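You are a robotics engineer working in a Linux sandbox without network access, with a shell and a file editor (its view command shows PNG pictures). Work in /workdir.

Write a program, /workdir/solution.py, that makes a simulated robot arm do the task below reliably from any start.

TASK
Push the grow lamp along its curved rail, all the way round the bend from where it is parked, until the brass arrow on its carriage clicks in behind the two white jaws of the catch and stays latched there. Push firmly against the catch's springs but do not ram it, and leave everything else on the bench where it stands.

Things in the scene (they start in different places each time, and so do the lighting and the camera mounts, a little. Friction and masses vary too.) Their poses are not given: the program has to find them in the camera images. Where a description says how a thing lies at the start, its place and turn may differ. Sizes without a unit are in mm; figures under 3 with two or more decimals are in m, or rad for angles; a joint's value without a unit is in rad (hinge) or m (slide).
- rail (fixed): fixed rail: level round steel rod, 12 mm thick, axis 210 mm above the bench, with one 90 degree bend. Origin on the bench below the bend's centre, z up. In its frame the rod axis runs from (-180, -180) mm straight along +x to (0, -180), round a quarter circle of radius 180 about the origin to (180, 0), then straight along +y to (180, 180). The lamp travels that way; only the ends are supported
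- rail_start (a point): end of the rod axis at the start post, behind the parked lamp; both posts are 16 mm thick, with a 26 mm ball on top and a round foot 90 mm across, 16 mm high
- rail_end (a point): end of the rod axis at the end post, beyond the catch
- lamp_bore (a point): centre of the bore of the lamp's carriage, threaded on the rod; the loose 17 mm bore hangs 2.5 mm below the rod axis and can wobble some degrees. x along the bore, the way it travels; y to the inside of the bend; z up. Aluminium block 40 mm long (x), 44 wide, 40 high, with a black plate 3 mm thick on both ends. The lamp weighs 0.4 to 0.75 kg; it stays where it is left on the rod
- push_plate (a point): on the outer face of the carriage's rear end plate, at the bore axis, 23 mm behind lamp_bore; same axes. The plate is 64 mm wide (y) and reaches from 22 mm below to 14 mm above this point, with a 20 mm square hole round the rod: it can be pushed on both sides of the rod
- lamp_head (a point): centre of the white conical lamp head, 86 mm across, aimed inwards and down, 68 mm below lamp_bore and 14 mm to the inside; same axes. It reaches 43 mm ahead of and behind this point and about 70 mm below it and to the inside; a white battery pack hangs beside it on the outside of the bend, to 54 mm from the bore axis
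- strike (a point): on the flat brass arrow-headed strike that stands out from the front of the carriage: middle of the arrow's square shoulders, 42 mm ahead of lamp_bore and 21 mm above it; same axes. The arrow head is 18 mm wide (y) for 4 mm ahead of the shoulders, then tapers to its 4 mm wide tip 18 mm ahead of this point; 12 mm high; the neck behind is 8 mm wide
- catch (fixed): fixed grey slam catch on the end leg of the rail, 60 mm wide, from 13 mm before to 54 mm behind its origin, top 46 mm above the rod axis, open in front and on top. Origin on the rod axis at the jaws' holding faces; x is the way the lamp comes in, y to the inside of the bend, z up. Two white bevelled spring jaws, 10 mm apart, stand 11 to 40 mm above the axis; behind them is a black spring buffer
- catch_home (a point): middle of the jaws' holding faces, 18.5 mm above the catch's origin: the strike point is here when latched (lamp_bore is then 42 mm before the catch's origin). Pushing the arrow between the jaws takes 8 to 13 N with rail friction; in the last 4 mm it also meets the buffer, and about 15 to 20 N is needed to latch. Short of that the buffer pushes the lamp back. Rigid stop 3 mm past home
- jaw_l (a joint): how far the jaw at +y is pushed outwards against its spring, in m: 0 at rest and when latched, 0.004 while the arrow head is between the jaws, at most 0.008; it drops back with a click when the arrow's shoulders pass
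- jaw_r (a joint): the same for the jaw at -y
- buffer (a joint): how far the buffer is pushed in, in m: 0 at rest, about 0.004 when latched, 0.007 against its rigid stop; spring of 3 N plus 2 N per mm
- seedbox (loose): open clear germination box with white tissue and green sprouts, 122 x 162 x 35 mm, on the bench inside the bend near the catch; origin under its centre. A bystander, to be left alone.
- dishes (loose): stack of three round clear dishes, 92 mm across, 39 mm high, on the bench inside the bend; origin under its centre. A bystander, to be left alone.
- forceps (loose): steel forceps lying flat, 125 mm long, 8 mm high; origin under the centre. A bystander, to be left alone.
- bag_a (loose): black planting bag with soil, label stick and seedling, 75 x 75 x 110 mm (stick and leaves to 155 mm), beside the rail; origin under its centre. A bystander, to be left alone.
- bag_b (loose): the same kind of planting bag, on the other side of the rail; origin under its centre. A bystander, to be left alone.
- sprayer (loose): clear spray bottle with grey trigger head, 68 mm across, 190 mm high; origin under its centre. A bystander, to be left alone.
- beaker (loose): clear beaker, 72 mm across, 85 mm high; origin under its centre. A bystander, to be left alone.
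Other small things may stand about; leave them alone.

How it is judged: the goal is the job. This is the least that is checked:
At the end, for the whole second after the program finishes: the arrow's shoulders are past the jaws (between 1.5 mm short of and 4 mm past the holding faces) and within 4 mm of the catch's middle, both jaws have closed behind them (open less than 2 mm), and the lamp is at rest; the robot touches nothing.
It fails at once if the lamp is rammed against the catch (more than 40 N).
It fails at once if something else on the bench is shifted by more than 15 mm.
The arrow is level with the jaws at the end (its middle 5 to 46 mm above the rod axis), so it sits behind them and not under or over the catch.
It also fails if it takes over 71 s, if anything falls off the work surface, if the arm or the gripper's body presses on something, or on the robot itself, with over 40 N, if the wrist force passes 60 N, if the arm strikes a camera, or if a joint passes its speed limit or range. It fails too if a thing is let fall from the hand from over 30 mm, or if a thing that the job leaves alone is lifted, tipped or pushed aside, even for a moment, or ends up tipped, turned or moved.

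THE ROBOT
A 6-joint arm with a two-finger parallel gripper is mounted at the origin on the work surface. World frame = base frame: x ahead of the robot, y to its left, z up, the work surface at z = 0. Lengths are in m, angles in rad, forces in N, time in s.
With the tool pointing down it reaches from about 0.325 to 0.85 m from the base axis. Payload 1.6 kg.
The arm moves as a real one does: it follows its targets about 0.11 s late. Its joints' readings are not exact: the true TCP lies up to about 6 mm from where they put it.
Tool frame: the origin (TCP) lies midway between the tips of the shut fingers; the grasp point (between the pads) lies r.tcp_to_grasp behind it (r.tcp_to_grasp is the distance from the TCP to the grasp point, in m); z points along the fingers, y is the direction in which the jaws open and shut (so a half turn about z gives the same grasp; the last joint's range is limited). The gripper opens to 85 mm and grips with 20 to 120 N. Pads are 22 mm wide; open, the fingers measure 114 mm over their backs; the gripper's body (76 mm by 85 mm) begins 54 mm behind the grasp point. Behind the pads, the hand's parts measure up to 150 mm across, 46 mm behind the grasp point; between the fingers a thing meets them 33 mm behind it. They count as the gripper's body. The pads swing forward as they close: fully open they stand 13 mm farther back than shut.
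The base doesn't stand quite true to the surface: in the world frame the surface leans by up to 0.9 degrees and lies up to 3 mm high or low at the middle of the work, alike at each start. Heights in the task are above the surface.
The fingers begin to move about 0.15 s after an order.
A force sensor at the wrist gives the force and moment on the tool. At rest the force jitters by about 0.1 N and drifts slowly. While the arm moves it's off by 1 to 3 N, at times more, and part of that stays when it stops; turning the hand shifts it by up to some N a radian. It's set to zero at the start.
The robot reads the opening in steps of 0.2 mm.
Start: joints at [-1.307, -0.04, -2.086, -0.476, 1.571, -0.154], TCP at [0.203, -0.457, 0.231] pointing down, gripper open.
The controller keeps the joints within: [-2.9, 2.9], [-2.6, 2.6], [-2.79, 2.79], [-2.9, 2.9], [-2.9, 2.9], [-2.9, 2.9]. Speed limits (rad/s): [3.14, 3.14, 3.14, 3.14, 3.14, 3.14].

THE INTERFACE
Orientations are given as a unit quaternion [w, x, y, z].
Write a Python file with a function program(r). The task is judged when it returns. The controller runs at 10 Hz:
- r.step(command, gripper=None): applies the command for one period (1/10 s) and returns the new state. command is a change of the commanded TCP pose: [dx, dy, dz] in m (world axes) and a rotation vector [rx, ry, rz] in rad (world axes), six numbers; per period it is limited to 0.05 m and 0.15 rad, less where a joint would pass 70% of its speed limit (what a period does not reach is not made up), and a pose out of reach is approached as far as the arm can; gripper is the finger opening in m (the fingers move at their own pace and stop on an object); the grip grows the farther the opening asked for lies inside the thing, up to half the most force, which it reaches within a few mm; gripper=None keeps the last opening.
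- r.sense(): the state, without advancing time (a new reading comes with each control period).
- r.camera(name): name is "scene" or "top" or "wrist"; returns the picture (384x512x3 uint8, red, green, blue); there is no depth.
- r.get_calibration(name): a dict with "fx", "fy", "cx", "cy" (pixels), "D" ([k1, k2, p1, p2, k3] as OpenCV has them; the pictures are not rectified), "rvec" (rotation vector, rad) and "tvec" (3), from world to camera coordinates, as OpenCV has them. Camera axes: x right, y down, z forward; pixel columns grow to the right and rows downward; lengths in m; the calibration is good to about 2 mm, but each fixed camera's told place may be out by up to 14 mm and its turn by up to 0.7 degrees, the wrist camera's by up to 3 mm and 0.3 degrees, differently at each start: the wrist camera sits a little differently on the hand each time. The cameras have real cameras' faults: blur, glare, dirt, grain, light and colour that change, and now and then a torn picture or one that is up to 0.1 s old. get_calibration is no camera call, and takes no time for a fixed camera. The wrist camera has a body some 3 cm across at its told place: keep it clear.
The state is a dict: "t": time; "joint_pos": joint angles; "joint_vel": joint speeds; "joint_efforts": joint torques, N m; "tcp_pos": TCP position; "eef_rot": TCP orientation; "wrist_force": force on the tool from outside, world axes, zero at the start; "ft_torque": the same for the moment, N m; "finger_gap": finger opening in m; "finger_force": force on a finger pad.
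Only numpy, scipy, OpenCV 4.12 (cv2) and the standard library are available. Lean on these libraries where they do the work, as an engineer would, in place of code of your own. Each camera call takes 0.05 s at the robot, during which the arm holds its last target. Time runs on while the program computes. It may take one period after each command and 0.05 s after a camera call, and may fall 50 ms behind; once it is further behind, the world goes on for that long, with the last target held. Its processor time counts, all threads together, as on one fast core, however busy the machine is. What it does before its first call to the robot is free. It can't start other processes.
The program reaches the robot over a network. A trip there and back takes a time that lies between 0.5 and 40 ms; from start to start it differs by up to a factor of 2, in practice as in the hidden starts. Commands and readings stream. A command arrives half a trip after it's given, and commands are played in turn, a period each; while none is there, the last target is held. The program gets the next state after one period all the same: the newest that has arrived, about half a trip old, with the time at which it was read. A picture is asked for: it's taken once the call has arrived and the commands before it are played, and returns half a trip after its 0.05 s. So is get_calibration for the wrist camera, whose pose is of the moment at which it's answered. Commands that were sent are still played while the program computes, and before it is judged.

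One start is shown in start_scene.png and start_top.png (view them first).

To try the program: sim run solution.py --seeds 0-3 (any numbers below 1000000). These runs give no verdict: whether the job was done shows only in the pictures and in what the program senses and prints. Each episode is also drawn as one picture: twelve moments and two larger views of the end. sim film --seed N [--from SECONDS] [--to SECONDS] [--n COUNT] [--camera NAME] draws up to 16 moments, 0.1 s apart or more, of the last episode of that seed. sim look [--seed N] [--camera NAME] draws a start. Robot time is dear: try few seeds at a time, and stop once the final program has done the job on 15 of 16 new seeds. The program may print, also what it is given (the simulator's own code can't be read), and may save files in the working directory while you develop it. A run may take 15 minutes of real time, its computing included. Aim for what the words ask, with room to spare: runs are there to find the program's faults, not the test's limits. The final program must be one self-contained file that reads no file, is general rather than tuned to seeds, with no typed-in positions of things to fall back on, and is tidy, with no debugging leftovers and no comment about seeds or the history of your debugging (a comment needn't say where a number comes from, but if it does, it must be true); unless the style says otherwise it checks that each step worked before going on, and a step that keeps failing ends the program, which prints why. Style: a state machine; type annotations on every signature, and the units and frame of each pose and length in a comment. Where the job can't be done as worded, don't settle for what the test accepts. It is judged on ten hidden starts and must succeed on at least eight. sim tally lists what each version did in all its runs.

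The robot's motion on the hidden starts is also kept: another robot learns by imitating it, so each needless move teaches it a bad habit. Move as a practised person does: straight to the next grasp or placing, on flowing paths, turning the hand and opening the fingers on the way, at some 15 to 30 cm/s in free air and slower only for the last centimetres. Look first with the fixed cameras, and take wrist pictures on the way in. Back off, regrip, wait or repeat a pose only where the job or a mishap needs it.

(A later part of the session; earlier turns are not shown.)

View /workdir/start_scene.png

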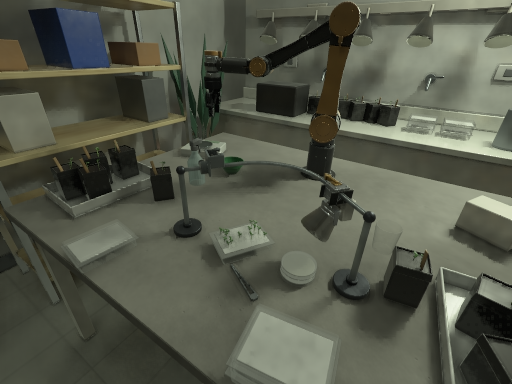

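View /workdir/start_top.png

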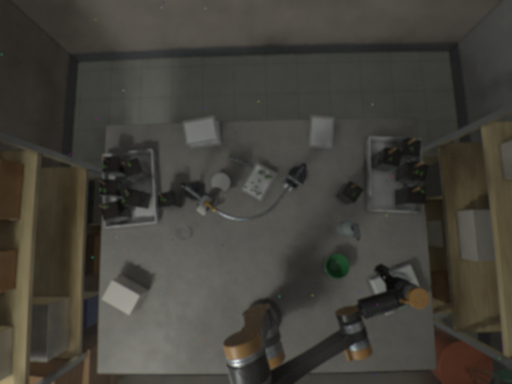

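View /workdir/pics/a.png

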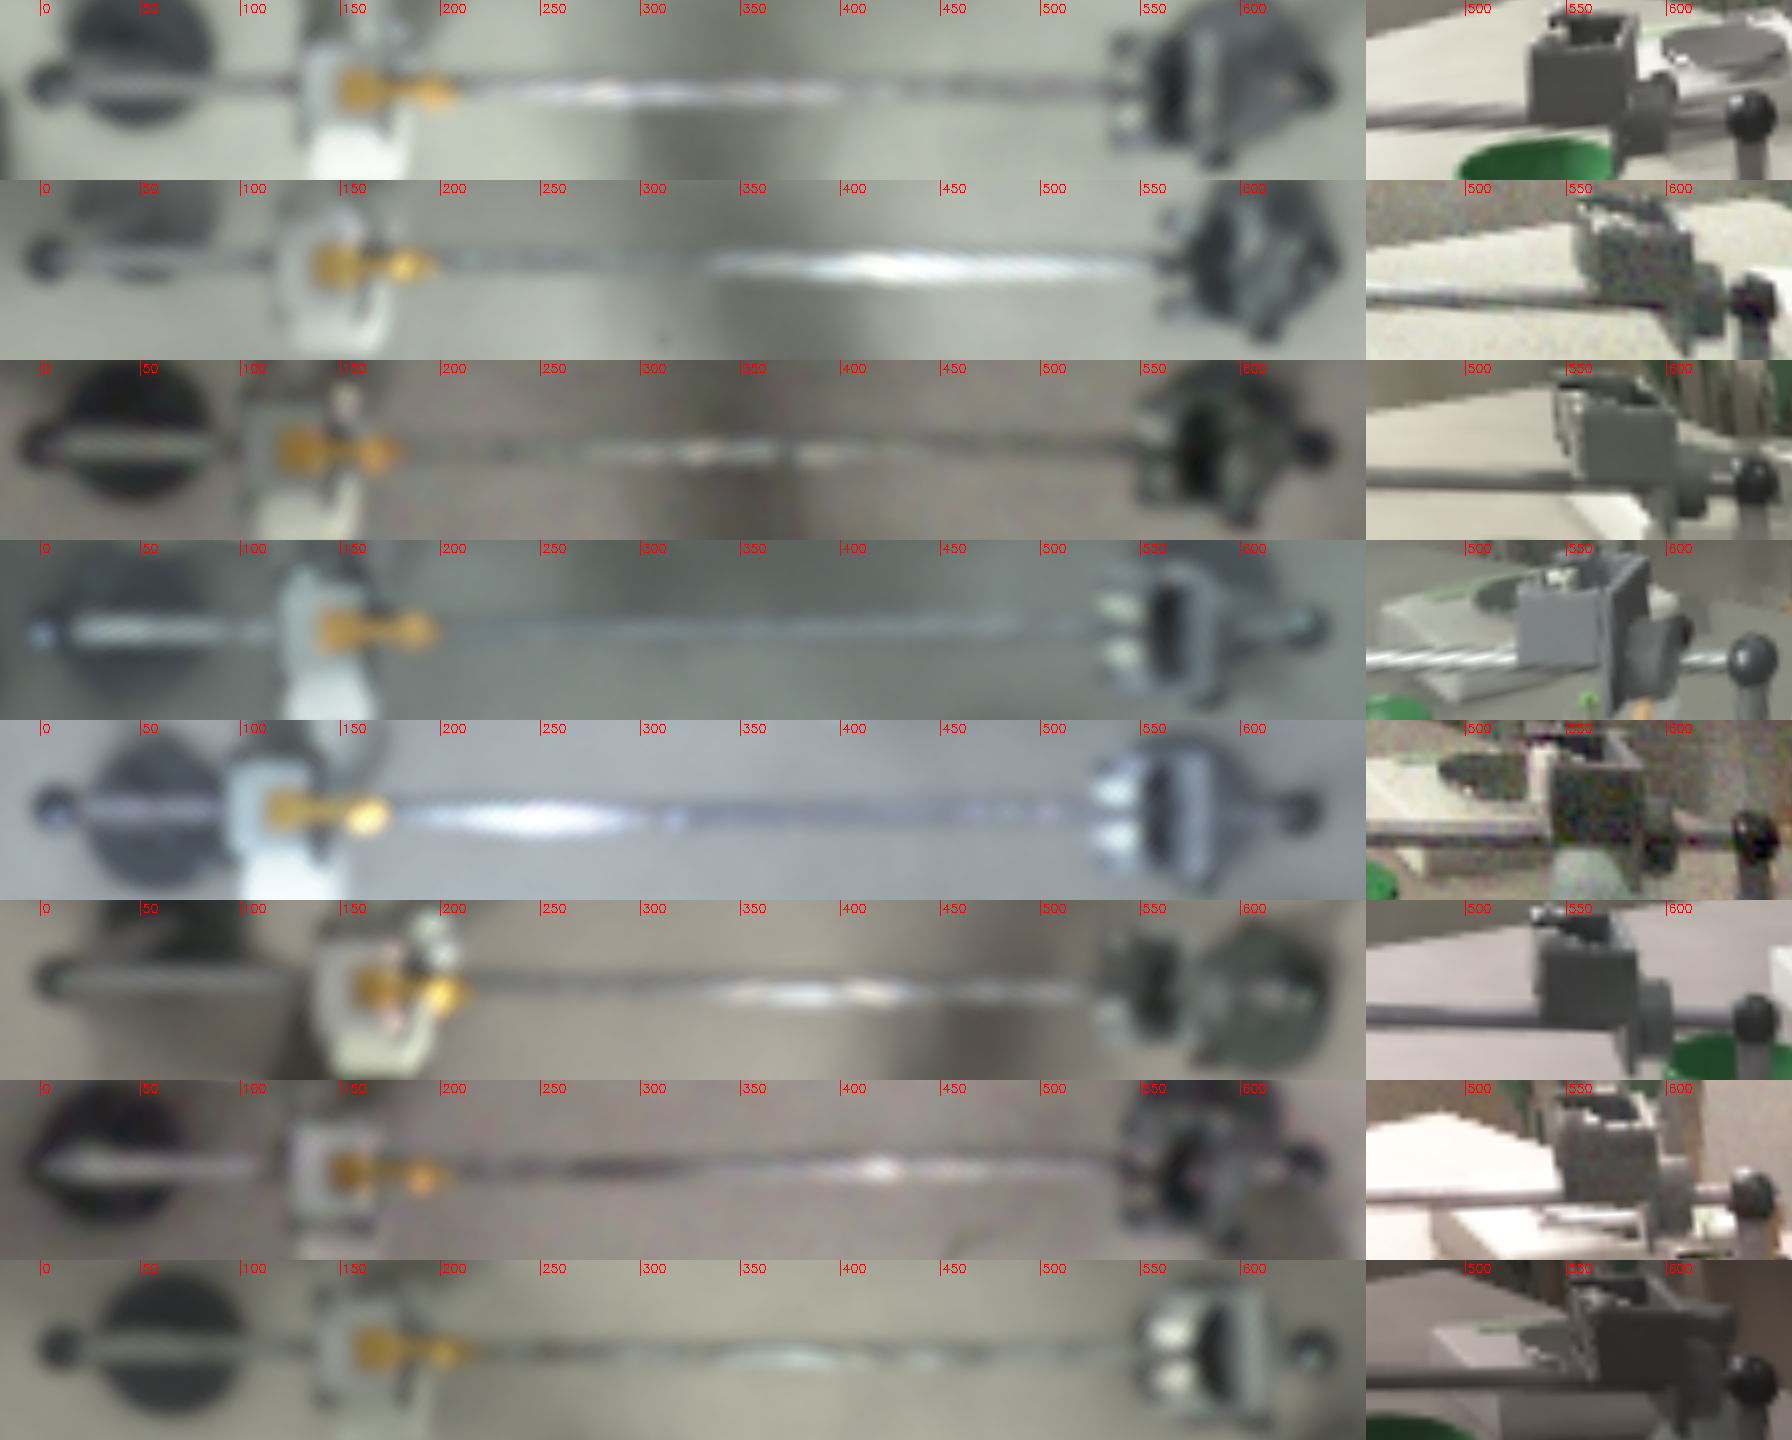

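```bash
cd /workdir; cat > dev/log.py <<'E'

import pickle as _pk, os as _os, time as _tm
_prog=program
class _Rec:
    def __init__(s,r): s.r=r; s.log=[]; s.tcp_to_grasp=r.tcp_to_grasp
    def step(s,c,gripper=None):
        x=s.r.step(c,gripper=gripper); s.log.append(('step',np.array(c),x)); return x
    def sense(s): return s.r.sense()
    def camera(s,n):
        x=s.r.camera(n); s.log.append(('cam',n,x,s.r.sense())); return x
    def get_calibration(s,n):
        x=s.r.get_calibration(n); s.log.append(('cal',n,x)); return x
def program(r):
    w=_Rec(r)
    try: _prog(w)
    finally:
        import zlib
        tag='%08x'%zlib.crc32(r.get_calibration('top')['tvec'].tobytes())
        _pk.dump(w.log,open('/workdir/data/run_%s.pkl'%tag,'wb')); print('log',tag)
E
cat > dev/ex_body.py <<'E'

def program(r):
    v=View(r.camera('top'),r.get_calibration('top'));v.gain=0.4;sc=View(r.camera('scene'),r.get_calibration('scene'))
    c=coarse(v);x,q,_=fit(np.r_[c[0,1:3],0,c[0,3]],[v,sc])
    def proj(P):
        e=x[4:10]; return v.project((to_world(x,P)-v.C-e[:3])@cv2.Rodrigues(e[3:])[0]+v.C)
    s=np.arange(0,LENGTH,0.001);p,t=rail_curve(s);n=np.cross(UP,t);y=np.arange(-0.01,0.0101,0.002)
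    a=sample(v.log,proj(p[None]+y[:,None,None]*n[None]+0.025*UP))
    br=brass_map(a)[3:8].mean(0); k=np.convolve(br,np.ones(55),'same')[:300].argmax(); lamp=s[k]-0.027
    l=a.mean((0,2)); catch=s[530+l[530:610].argmin()]-0.02
    print(x[:4],lamp,catch)
    st=r.sense(); pos=st['tcp_pos'].copy(); R0=Rotation.from_quat(st['eef_rot'],scalar_first=True).as_matrix(); cur=np.r_[pos,np.arctan2(R0[1,0],R0[0,0])]
    def go(g,gr=None):
        nonlocal cur
        d=g-cur;cur=g.copy();return r.step(np.r_[d[:3],0,0,d[3]],gripper=gr)
    def hand(sb,h=-0.010):
        P=to_world(x,rail_curve(sb-0.034)[0])[0]+h*UP; t=rail_curve(sb)[1][0]; yaw=x[3]+np.arctan2(t[1],t[0])
        j1=np.arctan2(P[1],P[0])-np.arcsin(0.077/np.hypot(*P[:2]))
        return np.r_[P,max(yaw,j1-2.82)]
    def pic(): r.camera('wrist');r.get_calibration('wrist')
    def hold(n):
        for _ in range(n): go(cur)
    sm=lambda n:(1-np.cos(np.arange(1,n+1)/n*np.pi))/2
    A=cur.copy();H=hand(lamp-0.02,0.07)
    for u in sm(40):
        g=A+(H-A)*u; g[2]+=0.08*np.sin(np.pi*u)**0.7 if u<1 else 0; go(g,0.038)
    pic();hold(4);pic()
    print(r.sense()['joint_pos'],r.sense()['tcp_pos']-cur[:3])
    for u in sm(10): go(hand(lamp-0.02,0.07-0.08*u))
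    hold(3);pic()
    e=catch-0.042-0.04
    for i,u in enumerate(sm(50)):
        st=go(hand(lamp-0.02+(e-lamp+0.02)*u))
        if i%10==9: pic()
        if np.linalg.norm(st['wrist_force'])>20: print('abort');return
    T=rotz(x[3])@[0,1,0]
    for i in range(70):
        e+=0.001;st=go(hand(e));f=-st['wrist_force']@T
        if i%10==9: pic()
        if f>24: break
    hold(4);pic()
    for i in range(12): e-=0.001;go(hand(e))
    hold(3);pic()
    for u in sm(8): go(hand(e,-0.01+0.08*u))
    hold(2);pic()
E
cat dev/vis.py dev/ex_body.py dev/log.py > dev/ex.py; sim run dev/ex.py --seeds 0-1; ls pics
```

```text
seed 0: ran (21.69 s, 0.24 s of it while the program computed)
  peaks (forces smoothed over 0.04 s; joint_speed as a share of its limit): {'wrist_N': 38.83, 'joint_speed': 0.43}
  printed:
    [ 5.33338148e-01  3.90192955e-02  2.14219422e-03 -2.74860364e+00] 0.139 0.566
    [ 0.28416537  0.17843653 -1.68911414 -0.29672517  1.5709149   2.82090433] [-0.00059663 -0.00075396  0.00048728]
    log cf709bee
seed 1: ran (21.85 s, 0.25 s of it while the program computed)
  peaks (forces smoothed over 0.04 s; joint_speed as a share of its limit): {'wrist_N': 49.08, 'joint_speed': 0.39}
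  printed:
    [ 5.75113553e-01  1.10790291e-02 -8.18151914e-04 -1.99097004e+00] 0.14100000000000001 0.543
    [ 0.19919055 -0.15823455 -2.0381531  -0.30953368  1.570889    2.19150847] [-0.00042972 -0.00075644  0.00072482]
    log 7cb49fd7
seed 0 drawn, picture: /workdir/pics/film_10_0.png
seed 1 drawn, picture: /workdir/pics/film_10_1.png
2 run
a.png
b.png
c.png
film_10_0.png
film_10_1.png
```

```bash
cd /workdir; cat > dev/show.py <<'E'
import pickle,sys,cv2,numpy as np
from scipy.spatial.transform import Rotation as R
np.set_printoptions(suppress=True,linewidth=200,precision=1)
L=pickle.load(open('data/run_%s.pkl'%sys.argv[1],'rb'))
t0=float(sys.argv[2]) if len(sys.argv)>2 else 0
ims=[e[2][...,::-1] for e in L if e[0]=='cam' and e[1]=='wrist']
while len(ims)%4: ims.append(ims[0]*0)
cv2.imwrite('pics/w_%s.png'%sys.argv[1],np.vstack([np.hstack(ims[i:i+4]) for i in range(0,len(ims),4)]))
S=[e for e in L if e[0]=='step'];cmd=S[0][2]['tcp_pos'].copy()
for e in L:
    if e[0]=='cam' and e[3]['t']>t0: print('   pic',e[1],e[3]['t'])
    if e[0]!='step': continue
    s=e[2];cmd+=e[1][:3];M=R.from_quat(s['eef_rot'],scalar_first=True).as_matrix()
    if s['t']>t0: print('%.2f'%s['t'],'d%.1f'%(np.linalg.norm(e[1][:3])*1e3),s['tcp_pos']*1e3,'lag',M.T@(cmd-s['tcp_pos'])*1e3,'F',M.T@s['wrist_force'],'Mz %.2f'%s['ft_torque'][2],'%.1f'%(s['finger_gap']*1e3))
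E
python3 dev/show.py cf709bee 5.5; python3 dev/show.py 7cb49fd7 15
```

View /workdir/pics/w_cf709bee.png

View /workdir/pics/film_10_0.png

```text
5.59 d11.2 [551.8 241.  231.6] lag [-0.7  0.4 12.5] F [ 0.5 -1.2 -0.5] Mz 0.01 38.0
5.69 d8.8 [551.7 240.9 220.4] lag [-0.8  0.3 10.2] F [-0.3 -2.5 -0.7] Mz 0.01 38.0
5.79 d5.7 [551.6 240.9 211.4] lag [-0.9  0.3  6.9] F [-0.  -3.2 -0.1] Mz 0.01 38.0
5.89 d2.0 [551.5 240.9 205.6] lag [-1.   0.3  3. ] F [ 0.2 -3.  -0. ] Mz 0.01 38.0
5.99 d0.0 [551.6 240.9 203.2] lag [-0.9  0.3  0.6] F [-0.8 -2.1  0.2] Mz 0.01 38.0
6.09 d0.0 [551.7 240.9 202.9] lag [-0.8  0.3  0.3] F [-0.4 -2.2  0.2] Mz 0.01 38.0
6.19 d0.0 [551.8 240.9 202.9] lag [-0.8  0.4  0.3] F [-0.3 -2.1  0.5] Mz 0.00 38.0
   pic wrist 6.25
6.36 d0.4 [551.6 240.9 202.7] lag [-0.5  0.4  0.1] F [-0.4 -2.3  0.2] Mz 0.02 38.0
6.46 d1.1 [551.2 240.8 202.1] lag [ 0.1  0.5 -0.5] F [-0.2 -2.3  0.1] Mz 0.00 38.0
6.56 d1.8 [550.  240.4 201. ] lag [ 0.7  0.5 -1.5] F [ 0.6 -2.5  0.5] Mz 0.01 38.0
6.66 d2.5 [548.4 239.9 201.4] lag [ 1.5  0.4 -1.2] F [-1.  -2.4 -0.1] Mz 0.01 38.0
6.76 d3.2 [546.1 239.3 201.9] lag [ 2.4  0.4 -0.7] F [-0.  -2.2 -0.1] Mz 0.01 38.0
6.86 d3.9 [543.1 238.2 202.2] lag [ 3.1  0.4 -0.4] F [-0.4 -2.3 -0.3] Mz 0.01 38.0
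6.96 d4.6 [539.6 236.6 202.4] lag [ 3.8  0.7 -0.2] F [ 0.2 -2.3 -0.1] Mz 0.00 38.0
7.06 d5.2 [535.7 234.7 202.6] lag [4.6 1.1 0. ] F [-2.  -1.8 -0.4] Mz -0.04 38.0
7.16 d5.8 [531.  232.7 202.8] lag [5.3 1.3 0.2] F [-2.3 -1.6 -1.2] Mz -0.02 38.0
7.26 d6.4 [525.7 230.3 202.8] lag [5.9 1.5 0.2] F [-1.7 -1.5  0.4] Mz -0.02 38.0
   pic wrist 7.3167
7.42 d7.0 [518.7 227.3 202.8] lag [5.3 1.6 0.2] F [-1.9 -1.5  0.4] Mz -0.03 38.0
7.53 d7.6 [513.2 225.  202.7] lag [6.8 1.9 0.1] F [-2.3 -1.8 -0. ] Mz -0.02 38.0
7.62 d8.1 [506.3 222.1 202.7] lag [7.5 2.  0.1] F [-1.5 -1.5  1.1] Mz -0.03 38.0
7.72 d8.6 [498.9 219.1 202.7] lag [8.  2.1 0.1] F [-1.4 -1.   0.7] Mz -0.02 38.0
7.83 d9.1 [490.9 215.8 202.7] lag [8.5 2.2 0.2] F [-2.  -1.4  0.4] Mz -0.02 38.0
7.92 d9.5 [482.6 212.3 202.7] lag [9.  2.2 0.1] F [-1.9 -0.6 -0.7] Mz -0.03 38.0
8.03 d9.9 [473.9 208.7 202.7] lag [9.4 2.3 0.1] F [-1.8 -1.1  0.8] Mz -0.03 38.0
8.12 d10.2 [464.9 204.9 202.8] lag [9.8 2.3 0.2] F [-1.2 -1.  -0.7] Mz 0.02 38.0
8.22 d10.5 [455.6 200.6 202.7] lag [10.1  2.3  0.1] F [-1.2 -1.5 -0.7] Mz 0.00 38.0
8.32 d10.8 [446.3 195.8 202.7] lag [10.4  2.3  0.1] F [ 0.1 -3.8  0.1] Mz 0.00 38.0
   pic wrist 8.3833
8.49 d11.0 [435.7 189.5 203.1] lag [9.  2.1 0.5] F [-2.  -1.7  0.4] Mz -0.00 38.0
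8.59 d11.2 [428.  184.2 203. ] lag [10.8  2.3  0.4] F [-1.2 -2.1  1.9] Mz 0.00 38.0
8.69 d11.3 [419.4 177.5 203. ] lag [11.2  2.3  0.4] F [-0.5 -1.9  1. ] Mz -0.00 38.0
8.79 d11.4 [410.9 170.1 203. ] lag [11.3  2.3  0.4] F [-1.7 -2.5  1.1] Mz -0.00 38.0
8.89 d11.5 [402.7 162.1 203. ] lag [11.4  2.2  0.4] F [ 0.3 -1.7  1. ] Mz -0.00 38.0
8.99 d11.5 [395.1 153.6 203. ] lag [11.4  2.2  0.4] F [ 0.3 -1.6 -0.5] Mz -0.00 38.0
9.09 d11.4 [388.1 144.7 203. ] lag [11.4  2.1  0.4] F [ 0.4 -0.9  0.2] Mz 0.00 38.0
9.19 d11.3 [381.6 135.2 203. ] lag [11.3  2.   0.4] F [ 0.6 -2.1  1.1] Mz -0.01 38.0
9.29 d11.2 [375.8 125.6 203. ] lag [11.2  2.   0.4] F [-0.7 -2.   1.9] Mz 0.00 38.0
9.39 d11.0 [370.7 115.6 203. ] lag [11.   1.9  0.4] F [-0.1  0.2  0.2] Mz -0.01 38.0
   pic wrist 9.45
9.56 d10.8 [365.5 103.5 203.1] lag [8.6 1.5 0.5] F [-0.7 -1.8  1. ] Mz 0.00 38.0
9.66 d10.5 [362.4  95.2 203. ] lag [10.2  1.6  0.4] F [-0.1 -1.7 -0.1] Mz -0.00 38.0
9.76 d10.2 [359.4  85.4 202.9] lag [10.2  1.5  0.3] F [-0.8 -1.3  0.8] Mz -0.00 38.0
9.86 d9.9 [357.   75.5 202.9] lag [9.9 1.5 0.4] F [-0.5  0.4  1. ] Mz -0.00 38.0
9.96 d9.5 [355.2  65.8 202.9] lag [9.6 1.4 0.3] F [-0.7  0.6  1.8] Mz -0.00 38.0
10.06 d9.1 [354.   56.3 202.9] lag [9.1 1.2 0.3] F [-2.2 -1.2  0.8] Mz -0.00 38.0
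10.16 d8.6 [353.3  47.3 202.9] lag [8.7 1.1 0.3] F [-2.   0.1  2. ] Mz -0.00 38.0
10.26 d8.1 [353.   38.7 202.9] lag [8.2 1.  0.3] F [-1.3  1.1  1.7] Mz -0.01 38.0
10.36 d7.6 [353.1  30.6 202.9] lag [7.7 0.9 0.3] F [0.1 0.  1. ] Mz 0.00 38.0
10.46 d7.0 [353.6  22.9 202.9] lag [7.1 0.7 0.3] F [-1.1 -0.5  1.7] Mz 0.00 38.0
   pic wrist 10.5167
10.62 d6.4 [354.1  14.1 202.9] lag [ 4.9 -0.2  0.3] F [-0.3 -0.5 -0.8] Mz 0.00 38.0
10.72 d5.8 [354.2   9.6 202.2] lag [ 6.3 -0.5 -0.3] F [-1.6 -0.8 -2.1] Mz 0.01 38.0
10.82 d5.2 [354.8   4.1 201.7] lag [ 6.1 -0.9 -0.9] F [-0.3 -0.1 -0.4] Mz 0.02 38.0
10.93 d4.6 [356.   -1.1 201.7] lag [ 5.4 -1.  -0.9] F [-0.5 -0.7  1.1] Mz 0.02 38.0
11.03 d3.9 [357.4  -5.7 201.9] lag [ 4.5 -1.  -0.7] F [-0.5 -0.4  0.4] Mz 0.01 38.0
11.12 d3.2 [358.7  -9.6 202.1] lag [ 3.6 -0.9 -0.5] F [-0.8  0.3  0.9] Mz 0.01 38.0
11.22 d2.5 [359.8 -12.8 202.3] lag [ 2.7 -0.8 -0.3] F [-1.3 -0.6  0.6] Mz 0.03 38.0
11.32 d1.8 [360.9 -15.3 202.6] lag [ 1.8 -0.7 -0. ] F [-1.2  0.3  0.4] Mz 0.03 38.0
11.43 d1.1 [361.4 -17.  202.6] lag [ 1.  -0.7 -0. ] F [-0.8 -0.9  1.2] Mz 0.04 38.0
11.53 d0.4 [361.8 -18.1 202.6] lag [ 0.2 -0.7  0. ] F [-1.2 -0.9  0.7] Mz 0.04 38.0
   pic wrist 11.5833
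11.69 d1.0 [362.1 -18.8 202.6] lag [ 0.5 -0.7  0. ] F [-1.4 -0.9  0. ] Mz 0.05 38.0
11.79 d1.0 [362.4 -19.6 202.6] lag [ 0.6 -0.7  0. ] F [-1.2 -1.4  0.8] Mz 0.05 38.0
11.89 d1.0 [362.7 -20.5 202.6] lag [ 0.6 -0.7  0.1] F [-0.6 -1.6  0.7] Mz 0.04 38.0
11.99 d1.0 [363.  -21.5 202.6] lag [ 0.6 -0.7  0.1] F [-1.3 -1.5  0.4] Mz 0.04 38.0
12.09 d1.0 [363.3 -22.4 202.6] lag [ 0.6 -0.7  0. ] F [-1.3 -1.7  0.3] Mz 0.05 38.0
12.19 d1.0 [363.7 -23.4 202.6] lag [ 0.6 -0.7  0. ] F [-1.2 -1.2  0.6] Mz 0.05 38.0
12.29 d1.0 [364.  -24.3 202.6] lag [ 0.6 -0.7  0. ] F [-1.8 -0.9  0.4] Mz 0.04 38.0
12.39 d1.0 [364.4 -25.3 202.6] lag [ 0.6 -0.8  0. ] F [-1.8 -0.9  0.3] Mz 0.04 38.0
12.49 d1.0 [364.7 -26.2 202.6] lag [ 0.6 -0.8  0.1] F [-1.8 -1.5  0.1] Mz 0.05 38.0
12.59 d1.0 [365.1 -27.1 202.6] lag [ 0.6 -0.8  0. ] F [-1.9 -1.3  0.4] Mz 0.05 38.0
   pic wrist 12.65
12.77 d1.0 [365.5 -28.3 202.6] lag [ 0.4 -0.8  0. ] F [-1.5 -1.2  0.2] Mz 0.04 38.0
12.87 d1.0 [365.8 -29.  202.6] lag [ 0.6 -0.8 -0. ] F [-1.3 -1.1  0.2] Mz 0.03 38.0
12.97 d1.0 [366.2 -29.9 202.6] lag [ 0.6 -0.8  0.1] F [-0.8 -1.2 -0.2] Mz 0.03 38.0
13.07 d1.0 [366.6 -30.9 202.6] lag [ 0.6 -0.8  0. ] F [-1.3 -1.8  0.1] Mz 0.04 38.0
13.17 d1.0 [366.9 -31.8 202.6] lag [ 0.6 -0.8  0. ] F [-1.6 -1.  -0. ] Mz 0.04 38.0
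13.27 d1.0 [367.3 -32.7 202.6] lag [ 0.6 -0.8  0. ] F [-1.5 -0.8  0.6] Mz 0.04 38.0
13.37 d1.0 [367.7 -33.7 202.6] lag [ 0.6 -0.8  0. ] F [-1.5 -0.8  0.3] Mz 0.05 38.0
13.47 d1.0 [368.1 -34.6 202.6] lag [ 0.6 -0.8  0. ] F [-2.  -0.6  0.3] Mz 0.04 38.0
13.57 d1.0 [368.4 -35.5 202.6] lag [ 0.6 -0.8 -0. ] F [-1.8 -0.7  0.5] Mz 0.05 38.0
13.67 d1.0 [368.9 -36.4 202.6] lag [ 0.6 -0.8  0. ] F [-1.2 -1.1  0.5] Mz 0.04 38.0
   pic wrist 13.7333
13.84 d1.0 [369.3 -37.5 202.6] lag [ 0.4 -0.8  0. ] F [-1.3 -1.   0.4] Mz 0.03 38.0
13.94 d1.0 [369.6 -38.3 202.6] lag [ 0.6 -0.8  0. ] F [-1.7 -0.4  0.4] Mz 0.04 38.0
14.04 d1.0 [370.  -39.2 202.6] lag [ 0.6 -0.8 -0. ] F [-2.  -1.   0.3] Mz 0.04 38.0
14.14 d1.0 [370.3 -40.1 202.5] lag [ 0.6 -0.9 -0.1] F [-2. -1.  1.] Mz 0.05 38.0
14.24 d1.0 [370.7 -41.  202.5] lag [ 0.7 -0.9 -0.1] F [-1.7 -0.6  0.7] Mz 0.05 38.0
14.34 d1.0 [371.1 -42.  202.5] lag [ 0.6 -0.9 -0.1] F [-1.6 -0.2  0.7] Mz 0.04 38.0
14.44 d1.0 [371.4 -42.9 202.5] lag [ 0.7 -0.9 -0.1] F [-1.6 -0.4  1.3] Mz 0.04 38.0
14.54 d1.0 [371.7 -43.6 202.3] lag [ 0.9 -0.9 -0.3] F [-3.8 -1.1  1.4] Mz 0.12 38.0
14.64 d1.0 [372.1 -44.3 202.2] lag [ 1.  -0.9 -0.4] F [-4.  -1.2  2. ] Mz 0.12 38.0
14.74 d1.0 [372.5 -45.3 202.3] lag [ 1.  -0.8 -0.3] F [-4.8 -1.4  2.1] Mz 0.14 38.0
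   pic wrist 14.8083
14.92 d1.0 [373.  -46.3 202.3] lag [ 0.8 -0.8 -0.3] F [-5.1 -1.9  2.2] Mz 0.16 38.0
15.02 d1.0 [373.3 -47.  202.3] lag [ 1.1 -0.7 -0.3] F [-5.9 -1.6  2.2] Mz 0.17 38.0
15.12 d1.0 [373.7 -47.8 202.3] lag [ 1.2 -0.7 -0.3] F [-6.4 -1.9  1.7] Mz 0.17 38.0
15.22 d1.0 [374.1 -48.6 202.2] lag [ 1.3 -0.7 -0.4] F [-6.5 -2.1  1.8] Mz 0.18 38.0
15.32 d1.0 [374.4 -49.5 202.2] lag [ 1.4 -0.7 -0.4] F [-6.7 -2.   1.7] Mz 0.17 38.0
15.42 d1.0 [374.8 -50.3 202.1] lag [ 1.5 -0.7 -0.4] F [-7.4 -1.4  1.5] Mz 0.17 38.0
15.52 d1.0 [375.2 -51.1 202.1] lag [ 1.6 -0.6 -0.4] F [-8.8 -1.2  1. ] Mz 0.15 38.0
15.62 d1.0 [375.6 -51.9 202.1] lag [ 1.7 -0.6 -0.5] F [-9.3 -2.2  0.1] Mz 0.16 38.0
15.72 d1.0 [376.2 -53.8 202.6] lag [ 0.7 -0.7  0. ] F [-2.3 -1.5  1.4] Mz 0.06 38.0
15.82 d1.0 [376.5 -54.9 202.6] lag [ 0.6 -0.8 -0. ] F [-2.5 -0.6  2. ] Mz 0.06 38.0
   pic wrist 15.8833
15.99 d1.0 [377.  -56.  202.6] lag [ 0.4 -0.8 -0. ] F [-3.6 -0.6  1.7] Mz 0.08 38.0
16.09 d1.0 [377.2 -56.5 202.4] lag [ 0.9 -0.8 -0.2] F [-6.2 -1.8  1.5] Mz 0.16 38.0
16.19 d1.0 [377.5 -57.1 202.4] lag [ 1.1 -0.7 -0.2] F [-7.1 -2.1  1.4] Mz 0.16 38.0
16.29 d1.0 [377.9 -57.8 202.3] lag [ 1.4 -0.6 -0.3] F [-8.8 -0.9  0.1] Mz 0.12 38.0
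16.39 d1.0 [378.3 -58.4 202.3] lag [ 1.6 -0.5 -0.3] F [-10.5   0.1  -1. ] Mz 0.08 38.0
16.49 d1.0 [378.7 -59.1 202.2] lag [ 1.9 -0.4 -0.4] F [-12.4  -0.1  -1.7] Mz 0.02 38.0
16.59 d1.0 [379.1 -60.  202.3] lag [ 1.9 -0.4 -0.3] F [-12.5   0.3  -1.6] Mz 0.01 38.0
16.69 d1.0 [379.5 -60.7 202.3] lag [ 2.1 -0.3 -0.3] F [-14.9   0.8  -2.5] Mz 0.01 38.0
16.79 d1.0 [379.9 -61.3 202.2] lag [ 2.4 -0.1 -0.4] F [-15.8   0.8  -2.8] Mz 0.00 38.0
16.89 d1.0 [380.3 -62.  202.2] lag [ 2.6 -0.  -0.4] F [-17.    0.9  -4.6] Mz -0.05 38.0
   pic wrist 16.9583
17.07 d1.0 [380.8 -62.8 202.2] lag [ 2.6  0.1 -0.4] F [-19.2   2.2  -5.9] Mz -0.13 38.0
17.17 d1.0 [381.1 -63.3 202.1] lag [ 3.1  0.2 -0.5] F [-24.    4.6  -9.2] Mz -0.22 38.0
17.27 d1.0 [381.4 -63.4 202. ] lag [ 3.8  0.4 -0.6] F [-31.    7.9 -13.4] Mz -0.39 38.0
17.37 d0.0 [381.6 -63.5 201.9] lag [ 3.7  0.6 -0.7] F [-34.7   9.1 -15.1] Mz -0.46 38.0
17.47 d0.0 [381.6 -63.5 201.8] lag [ 3.7  0.6 -0.8] F [-33.2   8.2 -13.6] Mz -0.44 38.0
17.57 d0.0 [381.7 -63.5 201.8] lag [ 3.6  0.7 -0.8] F [-33.9   8.5 -13.6] Mz -0.46 38.0
17.67 d0.0 [381.7 -63.5 201.8] lag [ 3.6  0.7 -0.8] F [-33.6   8.6 -14.1] Mz -0.46 38.0
   pic wrist 17.7333
17.84 d1.0 [381.7 -63.5 201.8] lag [ 2.6  0.7 -0.8] F [-33.9   8.5 -13.9] Mz -0.46 38.0
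17.94 d1.0 [381.7 -63.5 201.8] lag [ 1.6  0.6 -0.8] F [-32.5   7.5 -11.4] Mz -0.43 38.0
18.04 d1.0 [381.6 -63.4 202. ] lag [ 0.8  0.6 -0.6] F [-25.9   5.1  -3.3] Mz -0.35 38.0
18.14 d1.0 [381.4 -63.1 202.1] lag [ 0.1  0.6 -0.5] F [-19.5   2.6   0.2] Mz -0.24 38.0
18.24 d1.0 [381.1 -62.9 202.1] lag [-0.6  0.4 -0.5] F [-15.4   1.8   3.2] Mz -0.08 38.0
18.34 d1.0 [380.7 -62.2 202.1] lag [-0.8  0.3 -0.5] F [-13.9   0.7   3.4] Mz -0.03 38.0
18.44 d1.0 [380.4 -61.5 202.2] lag [-1.   0.2 -0.4] F [-13.2   0.1   3.8] Mz 0.02 38.0
18.54 d1.0 [380.  -60.8 202.2] lag [-1.2  0.1 -0.4] F [-11.9  -0.1   4. ] Mz 0.03 38.0
18.64 d1.0 [379.5 -60.1 202.2] lag [-1.4 -0.  -0.4] F [-11.    0.2   4.9] Mz 0.03 38.0
18.74 d1.0 [379.2 -59.5 202.3] lag [-1.6 -0.1 -0.3] F [-8.5 -0.2  5.3] Mz 0.08 38.0
18.84 d1.0 [379.2 -59.3 203. ] lag [-2.5 -0.1  0.4] F [-5.6 -0.5  2.7] Mz 0.14 38.0
18.94 d1.0 [379.1 -59.2 203.8] lag [-3.3 -0.1  1.2] F [-0.9 -0.6  1.5] Mz 0.04 38.0
19.04 d0.0 [378.8 -58.7 204.2] lag [-2.8 -0.2  1.6] F [0.3 0.2 0.1] Mz -0.00 38.0
19.14 d0.0 [378.1 -58.1 203.7] lag [-2.  -0.5  1.1] F [-0.   0.2  0.2] Mz 0.01 38.0
19.24 d0.0 [377.8 -57.7 203.3] lag [-1.5 -0.7  0.7] F [-0.7  0.2 -0. ] Mz 0.01 38.0
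   pic wrist 19.3083
19.42 d3.0 [377.1 -57.1 202.9] lag [-0.6 -1.1 -2.8] F [-0.  -0.1  0.2] Mz 0.00 38.0
19.52 d8.7 [376.  -56.5 204.7] lag [ 0.2 -1.9 -9.6] F [-0.  -0.1  0.4] Mz -0.00 38.0
19.62 d13.0 [376.5 -56.6 213.3] lag [ -0.   -1.4 -14. ] F [-0.4 -0.5  0.8] Mz 0.01 38.0
19.72 d15.3 [376.7 -56.7 225.7] lag [ -0.2  -1.3 -16.9] F [-0.3  0.9  0.5] Mz -0.00 38.0
19.82 d15.3 [377.  -56.8 240.4] lag [ -0.3  -1.1 -17.5] F [ 0.3  1.  -0.3] Mz -0.00 38.0
19.92 d13.0 [377.1 -56.8 255.4] lag [ -0.4  -1.  -15.5] F [ 0.6  0.5 -0.3] Mz 0.00 38.0
20.02 d8.7 [377.2 -56.8 268.4] lag [ -0.5  -0.9 -11.2] F [-0.5  0.1  0.8] Mz 0.01 38.0
20.12 d3.0 [377.2 -56.8 277.3] lag [-0.5 -0.9 -5.3] F [ 0.1 -0.  -0.4] Mz -0.00 38.0
20.22 d0.0 [377.2 -56.8 281.2] lag [-0.4 -0.9 -1.4] F [-0.1  0.6 -0.3] Mz -0.00 38.0
20.32 d0.0 [377.1 -56.7 282. ] lag [-0.3 -1.  -0.6] F [ 0.1 -0.   0.1] Mz 0.00 38.0
   pic wrist 20.3833
15.04 d1.0 [ 495.8 -151.5  199.6] lag [ 1.4 -0.8  0. ] F [-6.  -1.5 -3.2] Mz 0.01 38.0
15.14 d1.0 [ 496.5 -151.8  199.6] lag [ 1.6 -0.8  0. ] F [-6.2 -1.1 -3.6] Mz 0.02 38.0
15.24 d1.0 [ 497.3 -152.3  199.5] lag [ 1.7 -0.9 -0. ] F [-6.6 -1.8 -3. ] Mz 0.02 38.0
15.34 d1.0 [ 498.3 -152.7  199.6] lag [ 1.7 -0.8  0. ] F [-6.8 -1.6 -3. ] Mz 0.02 38.0
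15.44 d1.0 [ 499.1 -153.1  199.5] lag [ 1.7 -0.8 -0.1] F [-7.1 -1.7 -4.3] Mz 0.02 38.0
15.54 d1.0 [ 500.  -153.5  199.5] lag [ 1.7 -0.9 -0.1] F [-8.  -1.8 -3.8] Mz 0.01 38.0
15.64 d1.0 [ 500.9 -153.9  199.5] lag [ 1.8 -0.9 -0. ] F [-8.7 -1.5 -3.8] Mz 0.01 38.0
15.74 d1.0 [ 501.7 -154.3  199.4] lag [ 1.8 -0.9 -0.1] F [-10.4  -2.4  -4.7] Mz 0.01 38.0
15.84 d1.0 [ 502.7 -154.8  199.5] lag [ 1.8 -1.  -0.1] F [-10.2  -1.7  -4.6] Mz 0.01 38.0
15.94 d1.0 [ 503.8 -155.3  199.6] lag [ 1.5 -1.   0. ] F [-2.9 -1.6 -1.6] Mz 0.02 38.0
   pic wrist 16.0083
16.12 d1.0 [ 505.  -155.9  199.6] lag [ 1.2 -1.1  0. ] F [-3.3 -1.2 -1.4] Mz 0.04 38.0
16.23 d1.0 [ 505.7 -156.2  199.6] lag [ 1.4 -1.   0.1] F [-3.5 -1.5 -1.3] Mz 0.04 38.0
16.32 d1.0 [ 506.7 -156.7  199.7] lag [ 1.3 -1.1  0.1] F [-2.8 -2.  -0.9] Mz 0.04 38.0
16.43 d1.0 [ 507.4 -157.   199.5] lag [ 1.5 -1.1 -0. ] F [-6.8 -1.5 -3.2] Mz 0.03 38.0
16.52 d1.0 [ 508.2 -157.4  199.5] lag [ 1.7 -1.1 -0.1] F [-9.2 -1.9 -3.9] Mz 0.04 38.0
16.62 d1.0 [ 509.  -157.8  199.5] lag [ 1.8 -1.1 -0.1] F [-11.2  -2.3  -5.6] Mz 0.04 38.0
16.73 d1.0 [ 509.8 -158.2  199.5] lag [ 1.9 -1.2 -0.1] F [-13.7  -2.5  -6.8] Mz 0.04 38.0
16.82 d1.0 [ 510.7 -158.6  199.4] lag [ 1.9 -1.2 -0.1] F [-13.6  -2.1  -6.4] Mz 0.04 38.0
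16.93 d1.0 [ 511.5 -159.   199.4] lag [ 2.  -1.2 -0.1] F [-15.3  -2.6  -7.8] Mz 0.05 38.0
17.02 d1.0 [ 512.3 -159.4  199.4] lag [ 2.1 -1.2 -0.2] F [-17.5  -2.5  -9.1] Mz 0.04 38.0
   pic wrist 17.0833
17.20 d1.0 [ 513.3 -159.8  199.4] lag [ 2.  -1.2 -0.2] F [-19.9  -2.7 -10.1] Mz 0.03 38.0
17.30 d1.0 [ 514.  -160.1  199.3] lag [ 2.3 -1.2 -0.2] F [-21.5  -2.3 -11. ] Mz 0.01 38.0
17.40 d1.0 [ 514.4 -160.2  199.2] lag [ 2.8 -1.1 -0.4] F [-33.2  -1.8 -18.1] Mz 0.02 38.0
17.50 d0.0 [ 514.8 -160.3  199.1] lag [ 2.5 -1.1 -0.4] F [-41.7  -2.3 -22.8] Mz 0.02 38.0
17.60 d0.0 [ 514.8 -160.3  199.1] lag [ 2.4 -1.1 -0.4] F [-42.9  -2.2 -23.6] Mz -0.02 38.0
17.70 d0.0 [ 514.8 -160.3  199.1] lag [ 2.4 -1.1 -0.4] F [-43.   -2.4 -23.3] Mz -0.03 38.0
17.80 d0.0 [ 514.8 -160.3  199.1] lag [ 2.4 -1.1 -0.4] F [-43.3  -2.2 -23.2] Mz -0.02 38.0
   pic wrist 17.8667
17.98 d1.0 [ 514.8 -160.3  199.1] lag [ 1.4 -1.  -0.4] F [-43.   -2.3 -23.3] Mz -0.02 38.0
18.08 d1.0 [ 514.8 -160.3  199.1] lag [ 0.5 -1.1 -0.4] F [-40.1  -2.3 -19.7] Mz -0.01 38.0
18.18 d1.0 [ 514.6 -160.2  199.3] lag [-0.3 -1.  -0.2] F [-24.5  -1.8 -13.3] Mz 0.01 38.0
18.28 d1.0 [ 514.3 -160.   199.4] lag [-0.9 -1.  -0.1] F [-15.2  -1.5  -8.6] Mz 0.01 38.0
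18.38 d1.0 [ 513.7 -159.7  199.4] lag [-1.3 -1.  -0.1] F [-12.5  -1.5  -7.1] Mz -0.01 38.0
18.48 d1.0 [ 512.9 -159.3  199.5] lag [-1.4 -0.9 -0.1] F [-11.2  -1.1  -6.2] Mz -0.02 38.0
18.58 d1.0 [ 512.1 -158.9  199.5] lag [-1.5 -0.9 -0.1] F [-9.5 -1.3 -5.1] Mz -0.01 38.0
18.68 d1.0 [ 511.2 -158.5  199.5] lag [-1.6 -0.9 -0.1] F [-7.6 -1.2 -4.7] Mz -0.02 38.0
18.78 d1.0 [ 510.4 -158.1  199.5] lag [-1.7 -0.8 -0. ] F [-5.4 -1.2 -2.9] Mz -0.01 38.0
18.88 d1.0 [ 509.8 -157.8  199.7] lag [-2.  -0.8  0.1] F [ 0.6 -0.9 -0.3] Mz 0.02 38.0
18.98 d1.0 [ 508.5 -157.4  199.5] lag [-1.6 -0.9  0. ] F [ 0.3 -1.  -0. ] Mz 0.02 38.0
19.08 d1.0 [ 507.3 -156.9  199.6] lag [-1.4 -1.   0. ] F [ 0.6 -0.8  0.1] Mz 0.02 38.0
19.18 d0.0 [ 506.4 -156.5  199.6] lag [-0.3 -1.   0.1] F [-0.  -0.6 -0.1] Mz 0.02 38.0
19.28 d0.0 [ 506.1 -156.4  199.7] lag [ 0.  -1.   0.2] F [ 0.5 -1.2  0.1] Mz 0.03 38.0
19.38 d0.0 [ 506.  -156.4  199.7] lag [ 0.1 -1.1  0.2] F [ 0.6 -1.1 -0. ] Mz 0.02 38.0
   pic wrist 19.45
19.57 d3.0 [ 506.  -156.3  200. ] lag [ 0.2 -1.  -2.6] F [ 0.7 -1.   0.1] Mz 0.02 38.0
19.67 d8.7 [ 504.9 -155.7  201.6] lag [ 1.3 -0.9 -9.7] F [-0.8 -0.6  0.9] Mz 0.02 38.0
19.77 d13.0 [ 505.2 -155.9  209.6] lag [  1.   -1.  -14.6] F [ 1.3 -0.7  0.8] Mz 0.02 38.0
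19.87 d15.3 [ 505.5 -156.   221.9] lag [  0.6  -0.9 -17.7] F [ 0.7 -1.1  0.6] Mz 0.02 38.0
19.97 d15.3 [ 505.7 -156.1  236.6] lag [  0.4  -0.9 -18.3] F [ 0.2 -1.7 -0.1] Mz 0.02 38.0
20.07 d13.0 [ 505.9 -156.2  251.7] lag [  0.3  -0.9 -16.1] F [-0.9 -0.2 -0.7] Mz 0.02 38.0
20.17 d8.7 [ 506.  -156.2  264.9] lag [  0.2  -1.  -11.6] F [-0.1 -1.4 -0.9] Mz 0.01 38.0
20.27 d3.0 [ 506.  -156.3  274.3] lag [ 0.2 -1.  -5.3] F [ 0.9 -2.3 -0.1] Mz 0.02 38.0
20.37 d0.0 [ 505.9 -156.2  278.5] lag [ 0.3 -0.9 -1.1] F [ 0.3 -1.1 -0.3] Mz 0.03 38.0
20.47 d0.0 [ 505.8 -156.1  279.1] lag [ 0.4 -0.9 -0.4] F [ 0.5 -1.2  0.4] Mz 0.02 38.0
   pic wrist 20.5333
```

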